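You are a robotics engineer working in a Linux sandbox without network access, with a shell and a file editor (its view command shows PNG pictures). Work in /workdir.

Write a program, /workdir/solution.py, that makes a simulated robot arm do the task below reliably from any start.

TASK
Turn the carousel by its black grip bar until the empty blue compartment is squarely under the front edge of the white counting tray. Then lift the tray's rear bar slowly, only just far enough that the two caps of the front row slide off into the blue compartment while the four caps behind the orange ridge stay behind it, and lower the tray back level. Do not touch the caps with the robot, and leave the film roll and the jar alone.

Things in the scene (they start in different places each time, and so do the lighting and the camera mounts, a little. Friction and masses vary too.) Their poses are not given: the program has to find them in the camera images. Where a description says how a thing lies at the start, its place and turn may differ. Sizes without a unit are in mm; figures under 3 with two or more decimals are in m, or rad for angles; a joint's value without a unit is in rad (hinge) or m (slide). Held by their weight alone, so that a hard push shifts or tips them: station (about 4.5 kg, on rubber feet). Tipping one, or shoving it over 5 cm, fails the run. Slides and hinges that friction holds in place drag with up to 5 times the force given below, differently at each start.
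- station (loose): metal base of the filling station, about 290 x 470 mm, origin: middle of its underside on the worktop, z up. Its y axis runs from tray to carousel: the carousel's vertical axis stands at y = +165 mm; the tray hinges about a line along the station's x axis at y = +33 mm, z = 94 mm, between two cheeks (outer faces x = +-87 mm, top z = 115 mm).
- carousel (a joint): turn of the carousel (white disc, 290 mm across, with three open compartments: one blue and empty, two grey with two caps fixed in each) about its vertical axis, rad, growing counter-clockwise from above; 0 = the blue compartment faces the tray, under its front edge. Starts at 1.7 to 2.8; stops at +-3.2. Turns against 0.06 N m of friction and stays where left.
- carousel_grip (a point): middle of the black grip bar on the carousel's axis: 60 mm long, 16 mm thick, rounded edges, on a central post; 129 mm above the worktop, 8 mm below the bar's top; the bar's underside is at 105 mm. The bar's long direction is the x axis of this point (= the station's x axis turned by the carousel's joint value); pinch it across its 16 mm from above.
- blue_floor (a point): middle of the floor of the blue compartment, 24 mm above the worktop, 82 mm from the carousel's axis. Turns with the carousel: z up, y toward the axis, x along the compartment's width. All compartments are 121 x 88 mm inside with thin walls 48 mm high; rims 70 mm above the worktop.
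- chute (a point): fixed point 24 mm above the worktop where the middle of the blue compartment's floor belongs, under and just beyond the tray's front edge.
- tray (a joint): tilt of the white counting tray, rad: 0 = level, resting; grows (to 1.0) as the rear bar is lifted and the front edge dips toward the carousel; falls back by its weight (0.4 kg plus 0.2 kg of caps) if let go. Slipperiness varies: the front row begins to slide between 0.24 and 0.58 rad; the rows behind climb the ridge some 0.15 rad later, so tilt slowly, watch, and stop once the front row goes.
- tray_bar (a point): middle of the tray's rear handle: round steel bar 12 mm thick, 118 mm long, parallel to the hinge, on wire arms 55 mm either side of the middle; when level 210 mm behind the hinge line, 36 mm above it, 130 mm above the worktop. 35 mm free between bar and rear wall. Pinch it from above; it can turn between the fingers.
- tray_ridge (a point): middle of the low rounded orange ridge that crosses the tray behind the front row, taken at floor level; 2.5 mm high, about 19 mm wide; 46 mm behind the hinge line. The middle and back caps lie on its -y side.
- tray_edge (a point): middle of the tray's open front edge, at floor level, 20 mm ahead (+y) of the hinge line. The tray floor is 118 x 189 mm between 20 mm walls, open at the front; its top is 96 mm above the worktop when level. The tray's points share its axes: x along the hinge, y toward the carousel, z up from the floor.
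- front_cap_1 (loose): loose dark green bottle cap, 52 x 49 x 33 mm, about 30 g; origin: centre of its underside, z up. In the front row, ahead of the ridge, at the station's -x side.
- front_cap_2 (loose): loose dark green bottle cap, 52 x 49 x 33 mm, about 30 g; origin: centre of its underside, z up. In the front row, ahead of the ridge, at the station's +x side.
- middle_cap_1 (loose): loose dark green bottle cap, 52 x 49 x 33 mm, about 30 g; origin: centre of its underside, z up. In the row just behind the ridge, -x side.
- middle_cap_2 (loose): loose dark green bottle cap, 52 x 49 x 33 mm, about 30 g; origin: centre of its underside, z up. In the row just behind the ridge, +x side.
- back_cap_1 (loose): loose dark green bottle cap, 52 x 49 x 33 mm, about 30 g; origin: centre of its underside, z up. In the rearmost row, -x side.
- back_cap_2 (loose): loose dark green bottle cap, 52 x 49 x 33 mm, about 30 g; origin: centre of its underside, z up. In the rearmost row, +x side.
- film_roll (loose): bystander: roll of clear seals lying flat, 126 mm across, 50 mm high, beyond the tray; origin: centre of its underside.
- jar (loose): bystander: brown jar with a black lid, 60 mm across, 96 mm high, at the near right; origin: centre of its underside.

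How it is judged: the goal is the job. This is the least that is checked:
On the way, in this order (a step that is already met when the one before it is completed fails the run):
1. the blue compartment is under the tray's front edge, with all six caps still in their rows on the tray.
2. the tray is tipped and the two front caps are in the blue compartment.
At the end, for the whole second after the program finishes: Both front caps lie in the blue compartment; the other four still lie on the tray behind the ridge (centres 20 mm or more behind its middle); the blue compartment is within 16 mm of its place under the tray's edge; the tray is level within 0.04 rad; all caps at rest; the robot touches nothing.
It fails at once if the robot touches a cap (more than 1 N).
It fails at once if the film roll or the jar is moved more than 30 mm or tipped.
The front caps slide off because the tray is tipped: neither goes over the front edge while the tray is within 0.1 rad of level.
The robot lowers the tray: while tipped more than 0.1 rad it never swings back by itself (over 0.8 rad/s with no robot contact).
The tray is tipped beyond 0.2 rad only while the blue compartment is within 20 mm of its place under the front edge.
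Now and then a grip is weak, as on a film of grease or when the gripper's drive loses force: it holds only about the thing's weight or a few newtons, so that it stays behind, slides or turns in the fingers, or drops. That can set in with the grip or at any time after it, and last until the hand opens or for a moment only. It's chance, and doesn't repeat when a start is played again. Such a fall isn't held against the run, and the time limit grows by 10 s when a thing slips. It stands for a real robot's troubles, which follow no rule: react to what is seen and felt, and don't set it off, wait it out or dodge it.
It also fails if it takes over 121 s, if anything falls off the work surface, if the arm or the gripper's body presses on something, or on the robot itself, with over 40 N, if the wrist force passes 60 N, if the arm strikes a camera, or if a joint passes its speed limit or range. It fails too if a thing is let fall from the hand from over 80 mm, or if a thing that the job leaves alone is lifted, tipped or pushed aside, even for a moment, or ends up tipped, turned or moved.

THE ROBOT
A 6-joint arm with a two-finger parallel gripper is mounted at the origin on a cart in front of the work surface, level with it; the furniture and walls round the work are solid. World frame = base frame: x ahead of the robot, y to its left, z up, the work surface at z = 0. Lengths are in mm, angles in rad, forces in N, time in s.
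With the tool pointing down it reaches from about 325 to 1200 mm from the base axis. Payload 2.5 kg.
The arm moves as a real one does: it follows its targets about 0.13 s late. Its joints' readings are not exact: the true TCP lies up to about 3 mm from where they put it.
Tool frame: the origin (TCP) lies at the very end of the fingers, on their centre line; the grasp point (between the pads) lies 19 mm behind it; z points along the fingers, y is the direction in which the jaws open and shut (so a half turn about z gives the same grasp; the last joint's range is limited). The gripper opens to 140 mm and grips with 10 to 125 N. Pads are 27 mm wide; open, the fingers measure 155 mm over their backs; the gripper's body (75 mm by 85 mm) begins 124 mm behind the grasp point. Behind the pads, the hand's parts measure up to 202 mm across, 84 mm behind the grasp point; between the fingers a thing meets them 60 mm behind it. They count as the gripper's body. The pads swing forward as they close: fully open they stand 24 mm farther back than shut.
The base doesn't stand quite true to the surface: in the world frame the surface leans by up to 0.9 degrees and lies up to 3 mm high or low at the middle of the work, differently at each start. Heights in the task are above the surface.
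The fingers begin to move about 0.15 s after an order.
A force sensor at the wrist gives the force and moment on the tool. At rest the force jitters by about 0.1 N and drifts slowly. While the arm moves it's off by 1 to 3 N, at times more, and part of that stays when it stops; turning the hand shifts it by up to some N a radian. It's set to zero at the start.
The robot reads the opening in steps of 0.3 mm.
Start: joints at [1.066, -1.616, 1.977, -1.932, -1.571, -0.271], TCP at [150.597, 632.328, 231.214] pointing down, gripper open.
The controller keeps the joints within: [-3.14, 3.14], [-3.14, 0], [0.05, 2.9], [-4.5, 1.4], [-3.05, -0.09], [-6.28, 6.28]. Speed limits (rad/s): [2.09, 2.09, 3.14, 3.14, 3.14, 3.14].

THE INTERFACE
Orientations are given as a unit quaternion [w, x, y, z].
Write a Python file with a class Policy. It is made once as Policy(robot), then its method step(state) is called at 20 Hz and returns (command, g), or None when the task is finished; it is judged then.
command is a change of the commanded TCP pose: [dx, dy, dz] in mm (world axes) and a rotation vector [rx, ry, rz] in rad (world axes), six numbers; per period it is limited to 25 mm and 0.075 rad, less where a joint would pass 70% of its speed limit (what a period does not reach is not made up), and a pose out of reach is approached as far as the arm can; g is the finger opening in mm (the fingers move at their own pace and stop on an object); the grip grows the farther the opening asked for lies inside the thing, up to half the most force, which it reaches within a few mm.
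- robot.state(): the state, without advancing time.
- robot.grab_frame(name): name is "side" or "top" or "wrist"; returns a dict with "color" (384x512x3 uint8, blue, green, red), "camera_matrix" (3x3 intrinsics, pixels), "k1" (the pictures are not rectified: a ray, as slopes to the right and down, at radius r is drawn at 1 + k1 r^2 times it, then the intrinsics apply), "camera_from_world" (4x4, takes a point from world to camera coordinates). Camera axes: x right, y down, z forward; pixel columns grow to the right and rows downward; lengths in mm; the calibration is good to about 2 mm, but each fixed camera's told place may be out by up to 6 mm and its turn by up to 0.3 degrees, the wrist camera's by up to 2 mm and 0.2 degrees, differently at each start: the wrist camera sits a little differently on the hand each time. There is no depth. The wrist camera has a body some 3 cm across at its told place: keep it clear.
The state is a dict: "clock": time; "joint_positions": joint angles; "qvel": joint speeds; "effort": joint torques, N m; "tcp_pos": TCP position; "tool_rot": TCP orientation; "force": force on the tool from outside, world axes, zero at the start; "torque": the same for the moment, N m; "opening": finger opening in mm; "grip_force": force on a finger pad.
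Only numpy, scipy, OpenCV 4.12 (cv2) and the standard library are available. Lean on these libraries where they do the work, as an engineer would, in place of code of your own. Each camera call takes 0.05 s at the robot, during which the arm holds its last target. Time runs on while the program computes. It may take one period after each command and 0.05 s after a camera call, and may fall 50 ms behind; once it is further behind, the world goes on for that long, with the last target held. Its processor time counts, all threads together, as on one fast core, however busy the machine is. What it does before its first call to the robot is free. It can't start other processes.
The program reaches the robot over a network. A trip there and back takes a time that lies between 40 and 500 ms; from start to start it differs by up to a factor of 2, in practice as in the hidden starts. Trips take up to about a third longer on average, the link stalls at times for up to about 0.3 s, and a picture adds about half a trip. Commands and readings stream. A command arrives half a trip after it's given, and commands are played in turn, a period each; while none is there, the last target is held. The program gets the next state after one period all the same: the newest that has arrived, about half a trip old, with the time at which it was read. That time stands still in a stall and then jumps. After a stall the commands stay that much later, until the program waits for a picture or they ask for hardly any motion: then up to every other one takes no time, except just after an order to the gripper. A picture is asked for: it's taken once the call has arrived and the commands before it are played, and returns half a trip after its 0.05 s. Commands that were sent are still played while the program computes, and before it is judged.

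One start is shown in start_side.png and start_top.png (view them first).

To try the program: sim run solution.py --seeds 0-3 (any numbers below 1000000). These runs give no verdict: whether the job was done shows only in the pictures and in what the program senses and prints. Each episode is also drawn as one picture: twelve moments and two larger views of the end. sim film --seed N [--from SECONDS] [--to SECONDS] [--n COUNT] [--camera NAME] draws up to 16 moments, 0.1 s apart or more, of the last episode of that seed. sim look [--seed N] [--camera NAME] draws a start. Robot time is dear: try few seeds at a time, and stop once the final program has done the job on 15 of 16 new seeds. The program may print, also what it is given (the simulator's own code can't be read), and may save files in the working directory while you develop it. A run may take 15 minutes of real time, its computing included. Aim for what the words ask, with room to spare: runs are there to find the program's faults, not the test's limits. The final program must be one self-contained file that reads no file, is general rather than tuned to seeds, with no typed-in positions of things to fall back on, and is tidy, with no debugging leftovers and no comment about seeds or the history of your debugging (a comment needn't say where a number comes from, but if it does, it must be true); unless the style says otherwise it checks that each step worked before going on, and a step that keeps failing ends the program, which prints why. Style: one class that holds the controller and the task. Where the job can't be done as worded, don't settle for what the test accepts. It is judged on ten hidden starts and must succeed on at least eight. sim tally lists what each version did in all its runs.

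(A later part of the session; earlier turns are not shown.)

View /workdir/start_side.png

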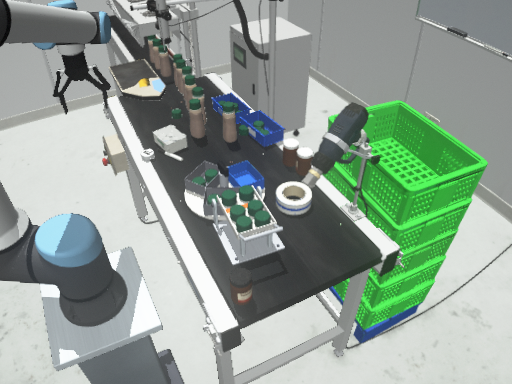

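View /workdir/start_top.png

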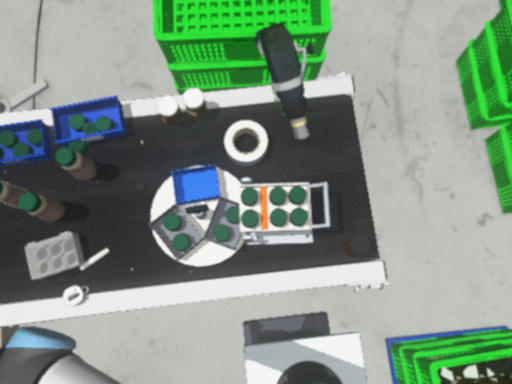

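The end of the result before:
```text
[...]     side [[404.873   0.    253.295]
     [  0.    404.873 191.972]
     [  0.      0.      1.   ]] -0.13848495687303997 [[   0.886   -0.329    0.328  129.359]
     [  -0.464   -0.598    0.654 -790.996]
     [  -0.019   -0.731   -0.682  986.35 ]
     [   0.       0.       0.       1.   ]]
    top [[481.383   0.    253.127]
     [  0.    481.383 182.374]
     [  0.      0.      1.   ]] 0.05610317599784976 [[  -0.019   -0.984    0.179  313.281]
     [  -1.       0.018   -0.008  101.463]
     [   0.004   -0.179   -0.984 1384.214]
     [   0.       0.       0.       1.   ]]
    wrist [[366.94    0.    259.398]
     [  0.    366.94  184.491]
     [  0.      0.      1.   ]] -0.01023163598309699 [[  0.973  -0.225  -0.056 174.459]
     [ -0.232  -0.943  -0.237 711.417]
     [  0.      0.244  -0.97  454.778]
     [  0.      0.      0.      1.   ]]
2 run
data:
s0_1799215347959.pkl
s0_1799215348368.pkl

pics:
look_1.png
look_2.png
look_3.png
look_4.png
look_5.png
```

```bash
cd /workdir; for s in 0 1 2 3 4 5 6 7 8 9 10 11; do sim look --seed $s --camera top; done; python3 -c "
import cv2,numpy as np
ims=[cv2.imread('pics/look_%d.png'%i) for i in range(6,18)]
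print(ims[0].shape)
c=[cv2.resize(i[100:320,100:400],None,fx=1.7,fy=1.7,interpolation=cv2.INTER_CUBIC) for i in ims]
cv2.imwrite('dev/m.png',np.vstack([np.hstack(c[k*3:k*3+3]) for k in range(4)]))"
```

View /workdir/dev/m.png

```text
picture: /workdir/pics/look_6.png
picture: /workdir/pics/look_7.png
picture: /workdir/pics/look_8.png
picture: /workdir/pics/look_9.png
picture: /workdir/pics/look_10.png
picture: /workdir/pics/look_11.png
picture: /workdir/pics/look_12.png
picture: /workdir/pics/look_13.png
picture: /workdir/pics/look_14.png
picture: /workdir/pics/look_15.png
picture: /workdir/pics/look_16.png
picture: /workdir/pics/look_17.png
(384, 512, 3)
```

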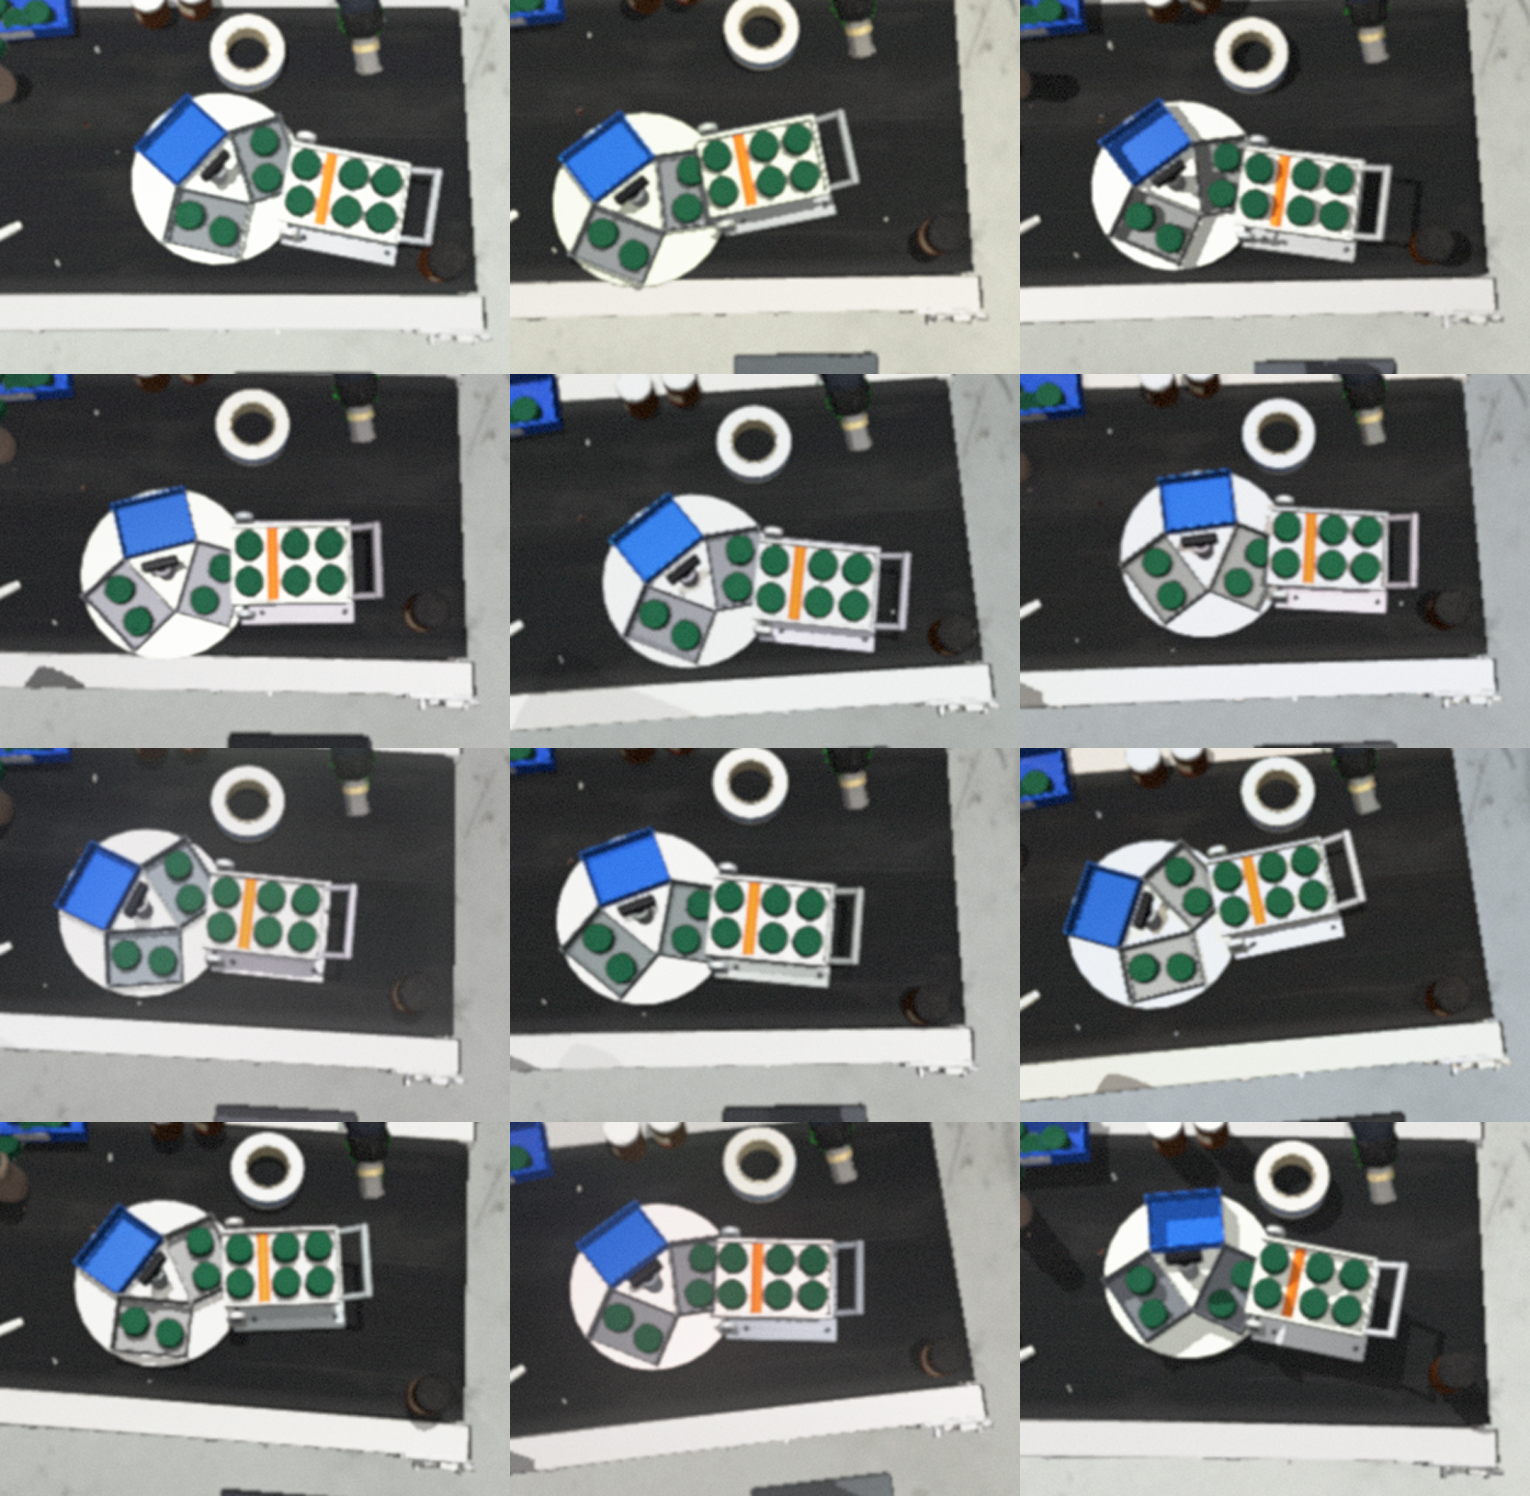

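```bash
cd /workdir; cat > dev/base.py <<'E'
import numpy as np, cv2, pickle, time
from scipy.spatial.transform import Rotation as Rot
np.set_printoptions(precision=3,suppress=True,linewidth=150)
def quat(q): return Rot.from_quat(q,scalar_first=True)
def rz(a): return Rot.from_euler('z',a)
def down(a): return rz(a)*Rot.from_euler('x',np.pi)
def project(f,P):
    T=f['camera_from_world'];K=f['camera_matrix']
    c=np.asarray(P)@T[:3,:3].T+T[:3,3]; s=c[...,:2]/c[...,2:]
    s=s*(1+f['k1']*(s**2).sum(-1,keepdims=True))
    return s*[K[0,0],K[1,1]]+K[:2,2]
def back(f,px,z):
    s=cv2.undistortPoints(np.asarray(px,float).reshape(-1,1,2),f['camera_matrix'],np.array([f['k1'],0,0,0])).reshape(-1,2)
    T=np.linalg.inv(f['camera_from_world']); d=np.c_[s,np.ones(len(s))]@T[:3,:3].T
    return T[:3,3]+d*((z-T[2,3])/d[:,2:])
def blobs(m,amin):
    n,l,st,c=cv2.connectedComponentsWithStats(m.astype(np.uint8))
    return [np.argwhere(l==i)[:,::-1] for i in range(1,n) if st[i,4]>=amin]
def coarse(f):
    h=cv2.cvtColor(f['color'],cv2.COLOR_BGR2HSV)
    o=cv2.inRange(h,(5,120,110),(24,255,255)); b=cv2.inRange(h,(98,130,50),(122,255,255))
    bl=[back(f,p,50).mean(0) for p in blobs(b,500)]
    best=None
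    for p in blobs(o,100):
        P=back(f,p,97)[:,:2]; c=P.mean(0); w,v=np.linalg.eigh(np.cov(P.T)); L=np.sqrt(12*w)
        for s in (1,-1):
            y=s*v[:,0]; ax=c+178*y
            for B in bl:
                e=abs(np.linalg.norm(B[:2]-ax)-82)+abs(L[1]-118)+abs(L[0]-19)
                if best is None or e<best[0]:
                    yaw=np.arctan2(-y[0],y[1]); d=B[:2]-ax
                    best=(e,c+13*y,yaw,(np.arctan2(d[0],-d[1])-yaw)%(2*np.pi))
    return best
class Base:
    def __init__(s,robot):
        s.r=robot; s.gen=None; s.g=140; s.log=[]
    def step(s,st):
        s.st=st
        if s.gen is None:
            s.p=np.array(st['tcp_pos']); s.R=quat(st['tool_rot']); s.gen=s.task()
        return next(s.gen,None)
    def send(s,p,R):
        c=np.r_[p-s.p,(R*s.R.inv()).as_rotvec()]; s.p=np.array(p); s.R=R
        yield c,s.g
    def wait(s,t):
        for _ in range(int(t*20)): yield np.zeros(6),s.g
    def move(s,p,R,v=250,w=0.9):
        p0,R0=s.p,s.R; rv=(R*R0.inv()).as_rotvec()
        n=int(20*1.5*max(np.linalg.norm(p-p0)/v,np.linalg.norm(rv)/w,0.2))+1
        for u in np.arange(1,n+1)/n:
            u=u*u*(3-2*u); yield from s.send(p0+u*(p-p0),Rot.from_rotvec(u*rv)*R0)
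E
cat dev/base.py > dev/probe1.py; cat >> dev/probe1.py <<'E'
class Policy(Base):
    def task(s):
        top=s.r.grab_frame('top'); e,o,yaw,car=coarse(top); print(e,o,yaw,car)
        W=lambda x,y,z: np.r_[o,0]+rz(yaw).apply([x,y,z])
        out={'top':top,'coarse':(o,yaw,car),'w':[]}
        yield from s.move(s.p+[0,0,90],s.R)
        views=[(0,100,300,0),(0,165,200,0),(0,0,220,0),(0,-120,200,0),(0,-177,160,0)]
        for x,y,z,a in views:
            yield from s.move(W(x,y,z),down(yaw+a)); yield from s.wait(0.5)
            f=s.r.grab_frame('wrist'); f['st']=s.r.state(); out['w'].append(f)
            print(s.st['clock'],s.p,f['st']['tcp_pos'],f['st']['force'],f['st']['joint_positions'])
        out['side']=s.r.grab_frame('side'); out['top2']=s.r.grab_frame('top')
        s.g=14; yield from s.wait(2)
        out['w'].append(s.r.grab_frame('wrist'))
        pickle.dump(out,open('/workdir/data/p1_%d.pkl'%int(o[0]*10),'wb'))
E
sim run dev/probe1.py --seeds 0-2; ls data
```

```text
seed 0: ran (17.67 s)
  peaks (forces smoothed over 0.04 s; joint_speed as a share of its limit): {'wrist_N': 1.8, 'joint_speed': 0.25}
  printed:
    8.878331050333568 [504.255  17.617] -0.19584004100616917 2.59926468060403
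    5.25 [523.714 115.705 300.   ] [523.713 115.726 300.011] [ 0.545 -1.003  0.031] [-0.113 -1.857  2.049 -1.762 -1.571  0.083]
    7.0417 [536.362 179.463 200.   ] [536.377 179.468 200.025] [ 0.608 -1.028 -0.033] [ 0.01  -1.746  2.15  -1.974 -1.571  0.206]
    9.0333 [504.255  17.617 220.   ] [504.245  17.648 220.006] [ 0.685 -1.007 -0.052] [-0.317 -1.88   2.209 -1.9   -1.571 -0.121]
    10.7667 [ 480.904 -100.089  200.   ] [ 480.911 -100.056  200.012] [ 0.728 -0.909 -0.032] [-0.567 -1.894  2.255 -1.932 -1.571 -0.371]
    12.2333 [ 469.812 -156.     160.   ] [ 469.811 -155.98   160.021] [ 0.559 -0.589  0.153] [-0.68  -1.852  2.304 -2.023 -1.571 -0.484]
seed 1: ran (16.62 s)
  peaks (forces smoothed over 0.04 s; joint_speed as a share of its limit): {'wrist_N': 1.76, 'joint_speed': 0.23}
  printed:
    8.559806221673483 [499.358 146.757] 0.1838224055266654 2.0824007344924946
    4.4667 [481.079 245.073 300.   ] [481.065 245.069 300.015] [-0.501  0.245 -0.141] [ 0.143 -1.851  2.044 -1.764 -1.571 -0.041]
    6.1917 [469.198 308.978 200.   ] [469.19  308.977 199.996] [-0.733 -0.05  -0.083] [ 0.267 -1.753  2.155 -1.973 -1.571  0.084]
    8.1667 [499.358 146.757 220.   ] [499.344 146.74  220.   ] [-0.613  0.22  -0.033] [-0.055 -1.848  2.188 -1.91  -1.571 -0.239]
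    9.9167 [521.293  28.779 200.   ] [521.287  28.769 200.009] [-0.69   0.231 -0.103] [-0.285 -1.831  2.213 -1.953 -1.571 -0.468]
    11.3333 [531.712 -27.26  160.   ] [531.708 -27.265 159.987] [-0.51  -0.009  0.011] [-0.384 -1.776  2.25  -2.045 -1.571 -0.568]
seed 2: ran (15.72 s)
  peaks (forces smoothed over 0.04 s; joint_speed as a share of its limit): {'wrist_N': 1.74, 'joint_speed': 0.25}
  printed:
    8.999486007989056 [483.164 111.751] -0.16507310477978213 2.3728873672242288
    4.5833 [499.596 210.392 300.   ] [499.617 210.408 300.003] [-0.209 -0.052  0.241] [ 0.072 -1.846  2.041 -1.765 -1.571  0.237]
    6.1917 [510.277 274.509 200.   ] [510.303 274.513 200.028] [-0.147 -0.253  0.017] [ 0.189 -1.72   2.129 -1.979 -1.571  0.354]
    8.0583 [483.164 111.751 220.   ] [483.181 111.773 220.027] [-0.034 -0.181  0.248] [-0.131 -1.898  2.221 -1.893 -1.571  0.034]
    9.6167 [463.445  -6.617 200.   ] [463.461  -6.627 200.016] [-0.321  0.107  0.172] [-0.399 -1.954  2.292 -1.908 -1.571 -0.234]
    10.975 [454.078 -62.842 160.   ] [454.119 -62.852 160.04 ] [-0.14  -0.105  0.152] [-0.527 -1.932  2.354 -1.993 -1.571 -0.362]
seed 0 drawn, picture: /workdir/pics/film_5_0.png
seed 1 drawn, picture: /workdir/pics/film_5_1.png
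seed 2 drawn, picture: /workdir/pics/film_5_2.png
3 run
p1_4831.pkl
p1_4993.pkl
p1_5042.pkl
s0_1799215347959.pkl
s0_1799215348368.pkl
```

```bash
cd /workdir; python3 -c "
import cv2,numpy as np,pickle
for n in ('5042','4831'):
  d=pickle.load(open('data/p1_%s.pkl'%n,'rb'))
  c=[f['color'] for f in d['w']]+[d['side']['color'],d['top2']['color']]
  c=[cv2.resize(i,None,fx=1.5,fy=1.5,interpolation=cv2.INTER_CUBIC) for i in c]
  cv2.imwrite('dev/m%s.png'%n,np.vstack([np.hstack(c[k*2:k*2+2]) for k in range(4)]))"
```

View /workdir/dev/m5042.png

View /workdir/dev/m4831.png

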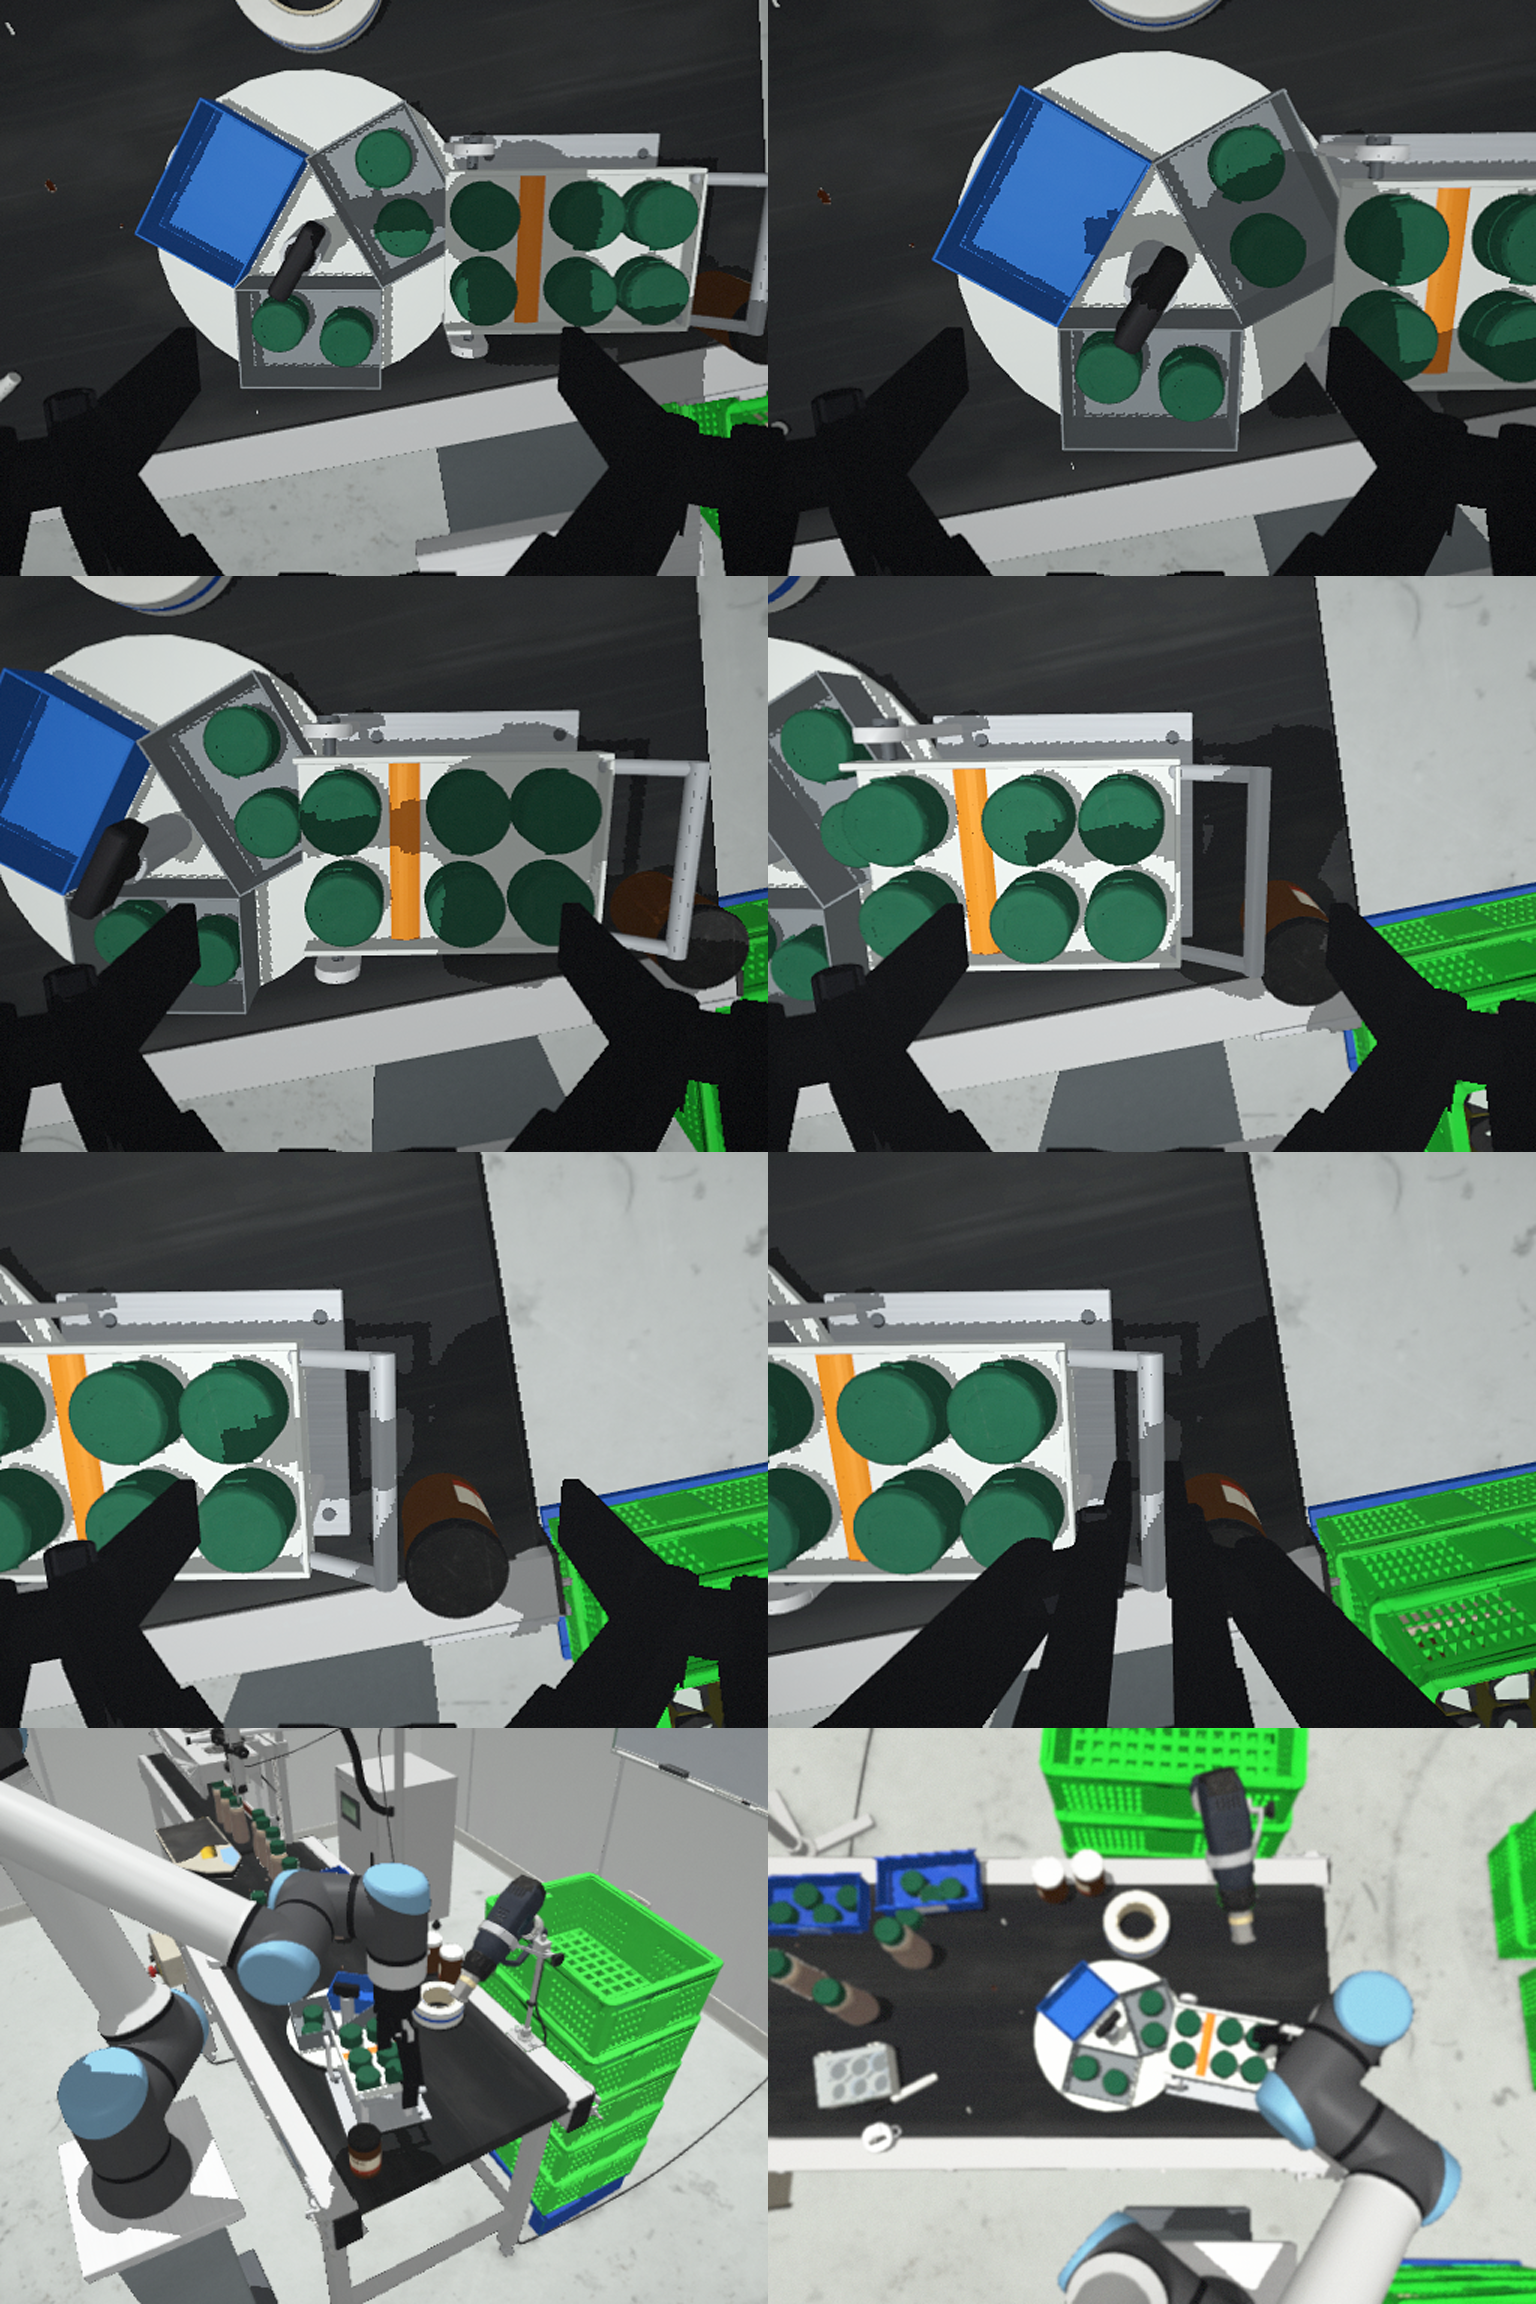

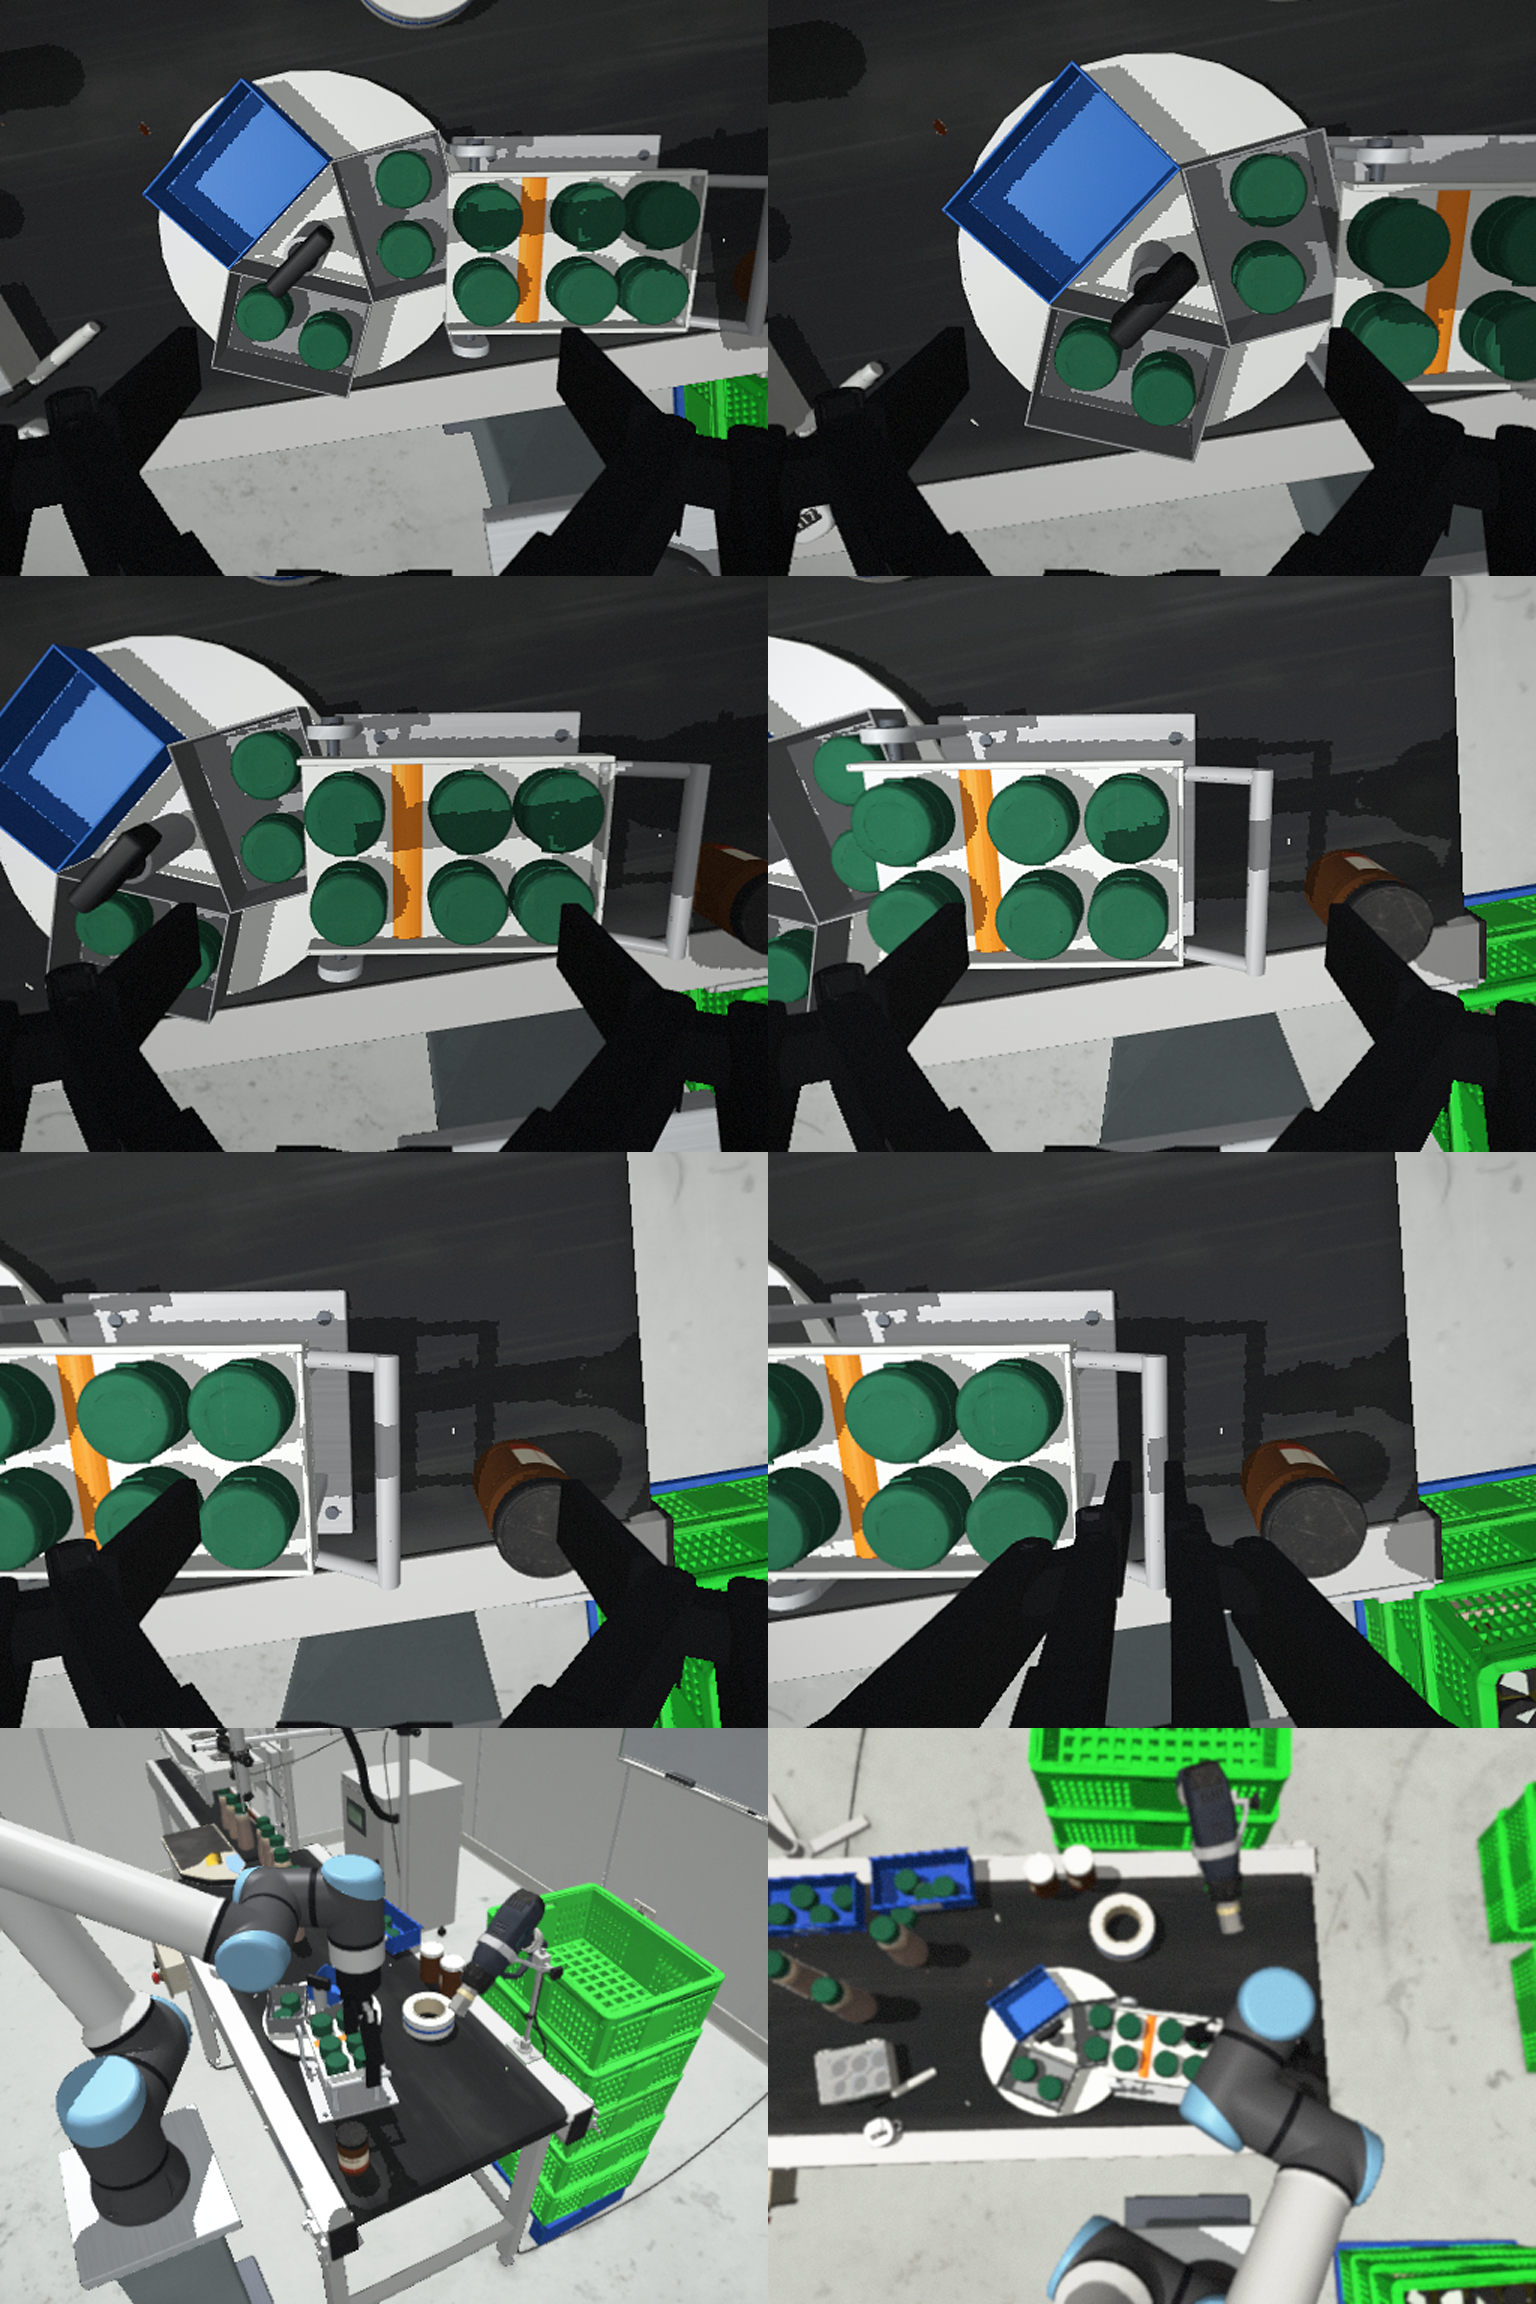

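```bash
cd /workdir; cat > dev/fit.py <<'E'
import sys; sys.path.insert(0,'dev')
from base import *
from scipy.optimize import least_squares
from scipy.ndimage import map_coordinates
def chans(img):
    b,g,r=cv2.split(img.astype(np.float32)); s=b+g+r+30
    return {'orange':np.clip((r-b)/s*2.5,0,1),'blue':np.clip((b-r)/s*2.5,0,1),'light':np.clip((np.minimum(r,b)-30)/90,0,1)}
def line(a,b,n): return np.linspace(a,b,n)
def edges(cam,car):
    # cam in station frame ; returns name, channel, on carousel, pts, outward dir
    E=[]
    for s in (1,-1):
        E.append(('ridge%+d'%s,'orange',0,line([-48,-13+9.5*s,96],[48,-13+9.5*s,96],16),[0,s,0]))
        if s*cam[0]<59: E.append(('rend%+d'%s,'orange',0,line([59*s,-18,97],[59*s,-8,97],4),[s,0,0]))
        v=cam-[0,-177,130]; n=s*np.array([0,v[2],-v[1]])/np.hypot(v[1],v[2])
        E.append(('bar%+d'%s,'light',0,line([-45,-177,130],[45,-177,130],16)+6*n,n))
    a=np.radians(np.arange(-40,221,4)); n=np.c_[np.cos(a),np.sin(a),0*a]
    E.append(('disc','light',0,145*n+[0,165,22],n))
    c=rz(-car).apply(cam-[0,165,0])
    for k,(n,h,l) in enumerate((([1,0,0],62,40),([-1,0,0],62,40),([0,1,0],45.5,56),([0,-1,0],45.5,56))):
        n=np.array(n); t=np.cross([0,0,1],n); m=np.array([0,-82,70])+h*n
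        if (c-m)@n<0: E.append(('blue%d'%k,'blue',1,line(m-l*t,m+l*t,16),n))
    return E
def place(x,on,P):
    P=np.where(on[:,None],rz(x[6]).apply(P)+[0,165,0],P)
    return (Rot.from_rotvec([x[4],x[5],0])*rz(x[3])).apply(P)+x[:3]
def adj(f,x):
    D=np.eye(4); D[:3,:3]=Rot.from_rotvec(x[10:13]).as_matrix(); D[:3,3]=x[7:10]
    return dict(f,camera_from_world=D@f['camera_from_world'])
def match(f,x,rad):
    cam=rz(-x[3]).apply(np.linalg.inv(f['camera_from_world'])[:3,3]-x[:3]); g=adj(f,x); out=[]
    for name,ch,on,P,N in edges(cam,x[6]):
        o=np.full(len(P),bool(on)); N=np.broadcast_to(N,P.shape)
        u=project(g,place(x,o,P)); t=np.gradient(u,axis=0); n=np.c_[t[:,1],-t[:,0]]; n/=np.linalg.norm(n,axis=1,keepdims=True)
        n*=np.sign(((project(g,place(x,o,P+N))-u)*n).sum(1))[:,None]
        s=np.arange(-rad-2,rad+2.1,0.5); q=u[:,None]+s[:,None]*n[:,None]
        pr=map_coordinates(f['ch'][ch],[q[...,1],q[...,0]],order=1,cval=np.nan)
        d=pr[:,:-4]-pr[:,4:]; sm=s[2:-2]
        for i in range(len(P)):
            if np.isnan(d[i]).any(): continue
            k=np.argmax(d[i])
            if d[i,k]<0.3 or k<2 or k>len(sm)-3: continue
            w=np.clip(d[i,k-2:k+3]-0.5*d[i,k],0,None)
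            out.append((name,on,P[i],u[i]+n[i]*(w@sm[k-2:k+3])/w.sum(),n[i]))
    return [np.array(c) for c in zip(*out)]
def fit(fs,x0):
    x=x0.copy(); sig=np.array([20,20,4,.1,.01,.01,.3,1.2,1.2,1.2,.002,.002,.002])
    for rad in (10,5,3):
        M=[match(f,x,rad) for f in fs]
        def res(x): return np.concatenate([((project(adj(f,x),place(x,m[1]>0,m[2]))-m[3])*m[4]).sum(1) for f,m in zip(fs,M)]+[(x-x0)/sig])
        x=least_squares(res,x,loss='cauchy',f_scale=rad/4,x_scale=sig,max_nfev=15).x
    return x,M
if __name__=='__main__':
  for nme in ('5042','4993','4831'):
    d=pickle.load(open('data/p1_%s.pkl'%nme,'rb')); o,yaw,car=d['coarse']; fs=d['w'][:5]
    for f in fs: f['ch']=chans(f['color'])
    x0=np.r_[o,0,yaw,0,0,car,np.zeros(6)]; t=time.time(); x,M=fit(fs,x0); print(x0[:7],'\n',x,time.time()-t)
    ims=[]
    for f,m in zip(fs,M):
        u=project(adj(f,x),place(x,m[1]>0,m[2])); r=((m[3]-u)*m[4]).sum(1)
        print('  ',' '.join('%s:%d %.2f'%(n,(m[0]==n).sum(),np.median(r[m[0]==n])) for n in sorted(set(m[0]))))
        im=cv2.resize(f['color'],None,fx=2,fy=2)
        for a,b in zip(u,m[3]):
            cv2.circle(im,tuple(np.round(a*2+.5).astype(int)),2,(0,0,255),-1); cv2.circle(im,tuple(np.round(b*2+.5).astype(int)),1,(0,255,255),-1)
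        for P in ([-30,0,137],[30,0,137],[0,8,129],[0,-8,129]):
            a=project(adj(f,x),place(x,np.array([True]),np.array([P])))[0]; cv2.circle(im,tuple(np.round(a*2+.5).astype(int)),2,(255,0,255),-1)
        ims.append(im)
    cv2.imwrite('dev/f%s.png'%nme,np.vstack([np.hstack(ims[:2]),np.hstack(ims[2:4])]))
E
python3 dev/fit.py
```

View /workdir/dev/f4993.png

```text
[504.255  17.617   0.     -0.196   0.      0.      2.599] 
 [497.398  18.334   3.875  -0.196   0.007   0.002   2.608   0.002   0.052  -0.124   0.006   0.002  -0.01 ] 0.522320032119751
   bar+1:12 -0.53 blue0:16 -0.08 blue3:16 1.05 disc:41 -0.22 rend-1:4 0.07 ridge+1:16 0.19 ridge-1:16 -0.20
   blue0:16 0.27 blue2:16 -0.88 blue3:16 1.60 disc:44 -0.01 rend-1:4 0.26 ridge+1:5 0.63 ridge-1:16 -0.69
   bar+1:16 -0.49 bar-1:16 0.57 blue0:8 -0.37 disc:31 -0.51 rend-1:4 0.39 ridge+1:16 0.26 ridge-1:16 -0.11
   bar+1:16 -0.28 bar-1:16 0.19 disc:11 0.23 rend-1:4 0.13 ridge+1:16 -0.17 ridge-1:10 0.16
   bar+1:16 -0.02 bar-1:16 0.02 disc:1 -0.46 ridge+1:15 -0.47 ridge-1:4 0.24
[499.358 146.757   0.      0.184   0.      0.      2.082] 
 [501.171 142.054   2.103   0.176  -0.002   0.009   2.054   0.016   0.027  -0.127   0.002   0.004  -0.01 ] 0.44465041160583496
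   bar+1:6 -0.84 blue0:16 -0.14 blue2:16 0.08 blue3:16 0.38 disc:39 -0.20 rend-1:4 0.02 ridge+1:16 0.09 ridge-1:16 -0.18
   blue0:16 0.89 blue1:16 -0.05 blue2:16 0.03 blue3:16 0.78 disc:42 -0.17 rend-1:4 0.49 ridge+1:5 0.54 ridge-1:16 -0.58
   bar+1:16 -0.58 bar-1:16 0.44 blue0:9 -0.47 blue3:12 0.52 disc:19 -0.60 rend-1:4 0.19 ridge+1:16 0.26 ridge-1:16 -0.12
   bar+1:16 -0.62 bar-1:16 0.04 disc:9 0.03 rend-1:4 0.18 ridge+1:16 -0.03 ridge-1:11 0.24
   bar+1:16 0.10 bar-1:16 -0.08 disc:2 2.06 rend-1:2 -1.52 ridge+1:16 -0.38 ridge-1:5 0.28
[483.164 111.751   0.     -0.165   0.      0.      2.373] 
 [474.902 112.042   0.169  -0.167   0.011  -0.001   2.377   0.003   0.025  -0.009   0.008   0.004  -0.006] 0.380143404006958
   bar+1:12 -0.80 blue0:16 -0.14 blue3:16 0.42 disc:47 -0.34 rend-1:4 0.07 ridge+1:16 0.25 ridge-1:16 -0.26
   blue0:16 0.44 blue2:16 -0.39 blue3:16 1.16 disc:48 0.11 rend-1:4 0.53 ridge+1:5 0.50 ridge-1:16 -0.54
   bar+1:12 -0.83 bar-1:15 0.57 blue0:7 -0.63 blue3:6 0.36 disc:30 -0.58 rend-1:4 0.17 ridge+1:16 0.21 ridge-1:16 -0.09
   bar+1:16 -0.37 bar-1:16 0.26 disc:10 0.24 rend-1:4 0.16 ridge+1:16 -0.17 ridge-1:10 0.17
   bar+1:16 -0.15 bar-1:15 0.00 disc:2 0.13 ridge+1:15 -0.61 ridge-1:5 0.09
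```

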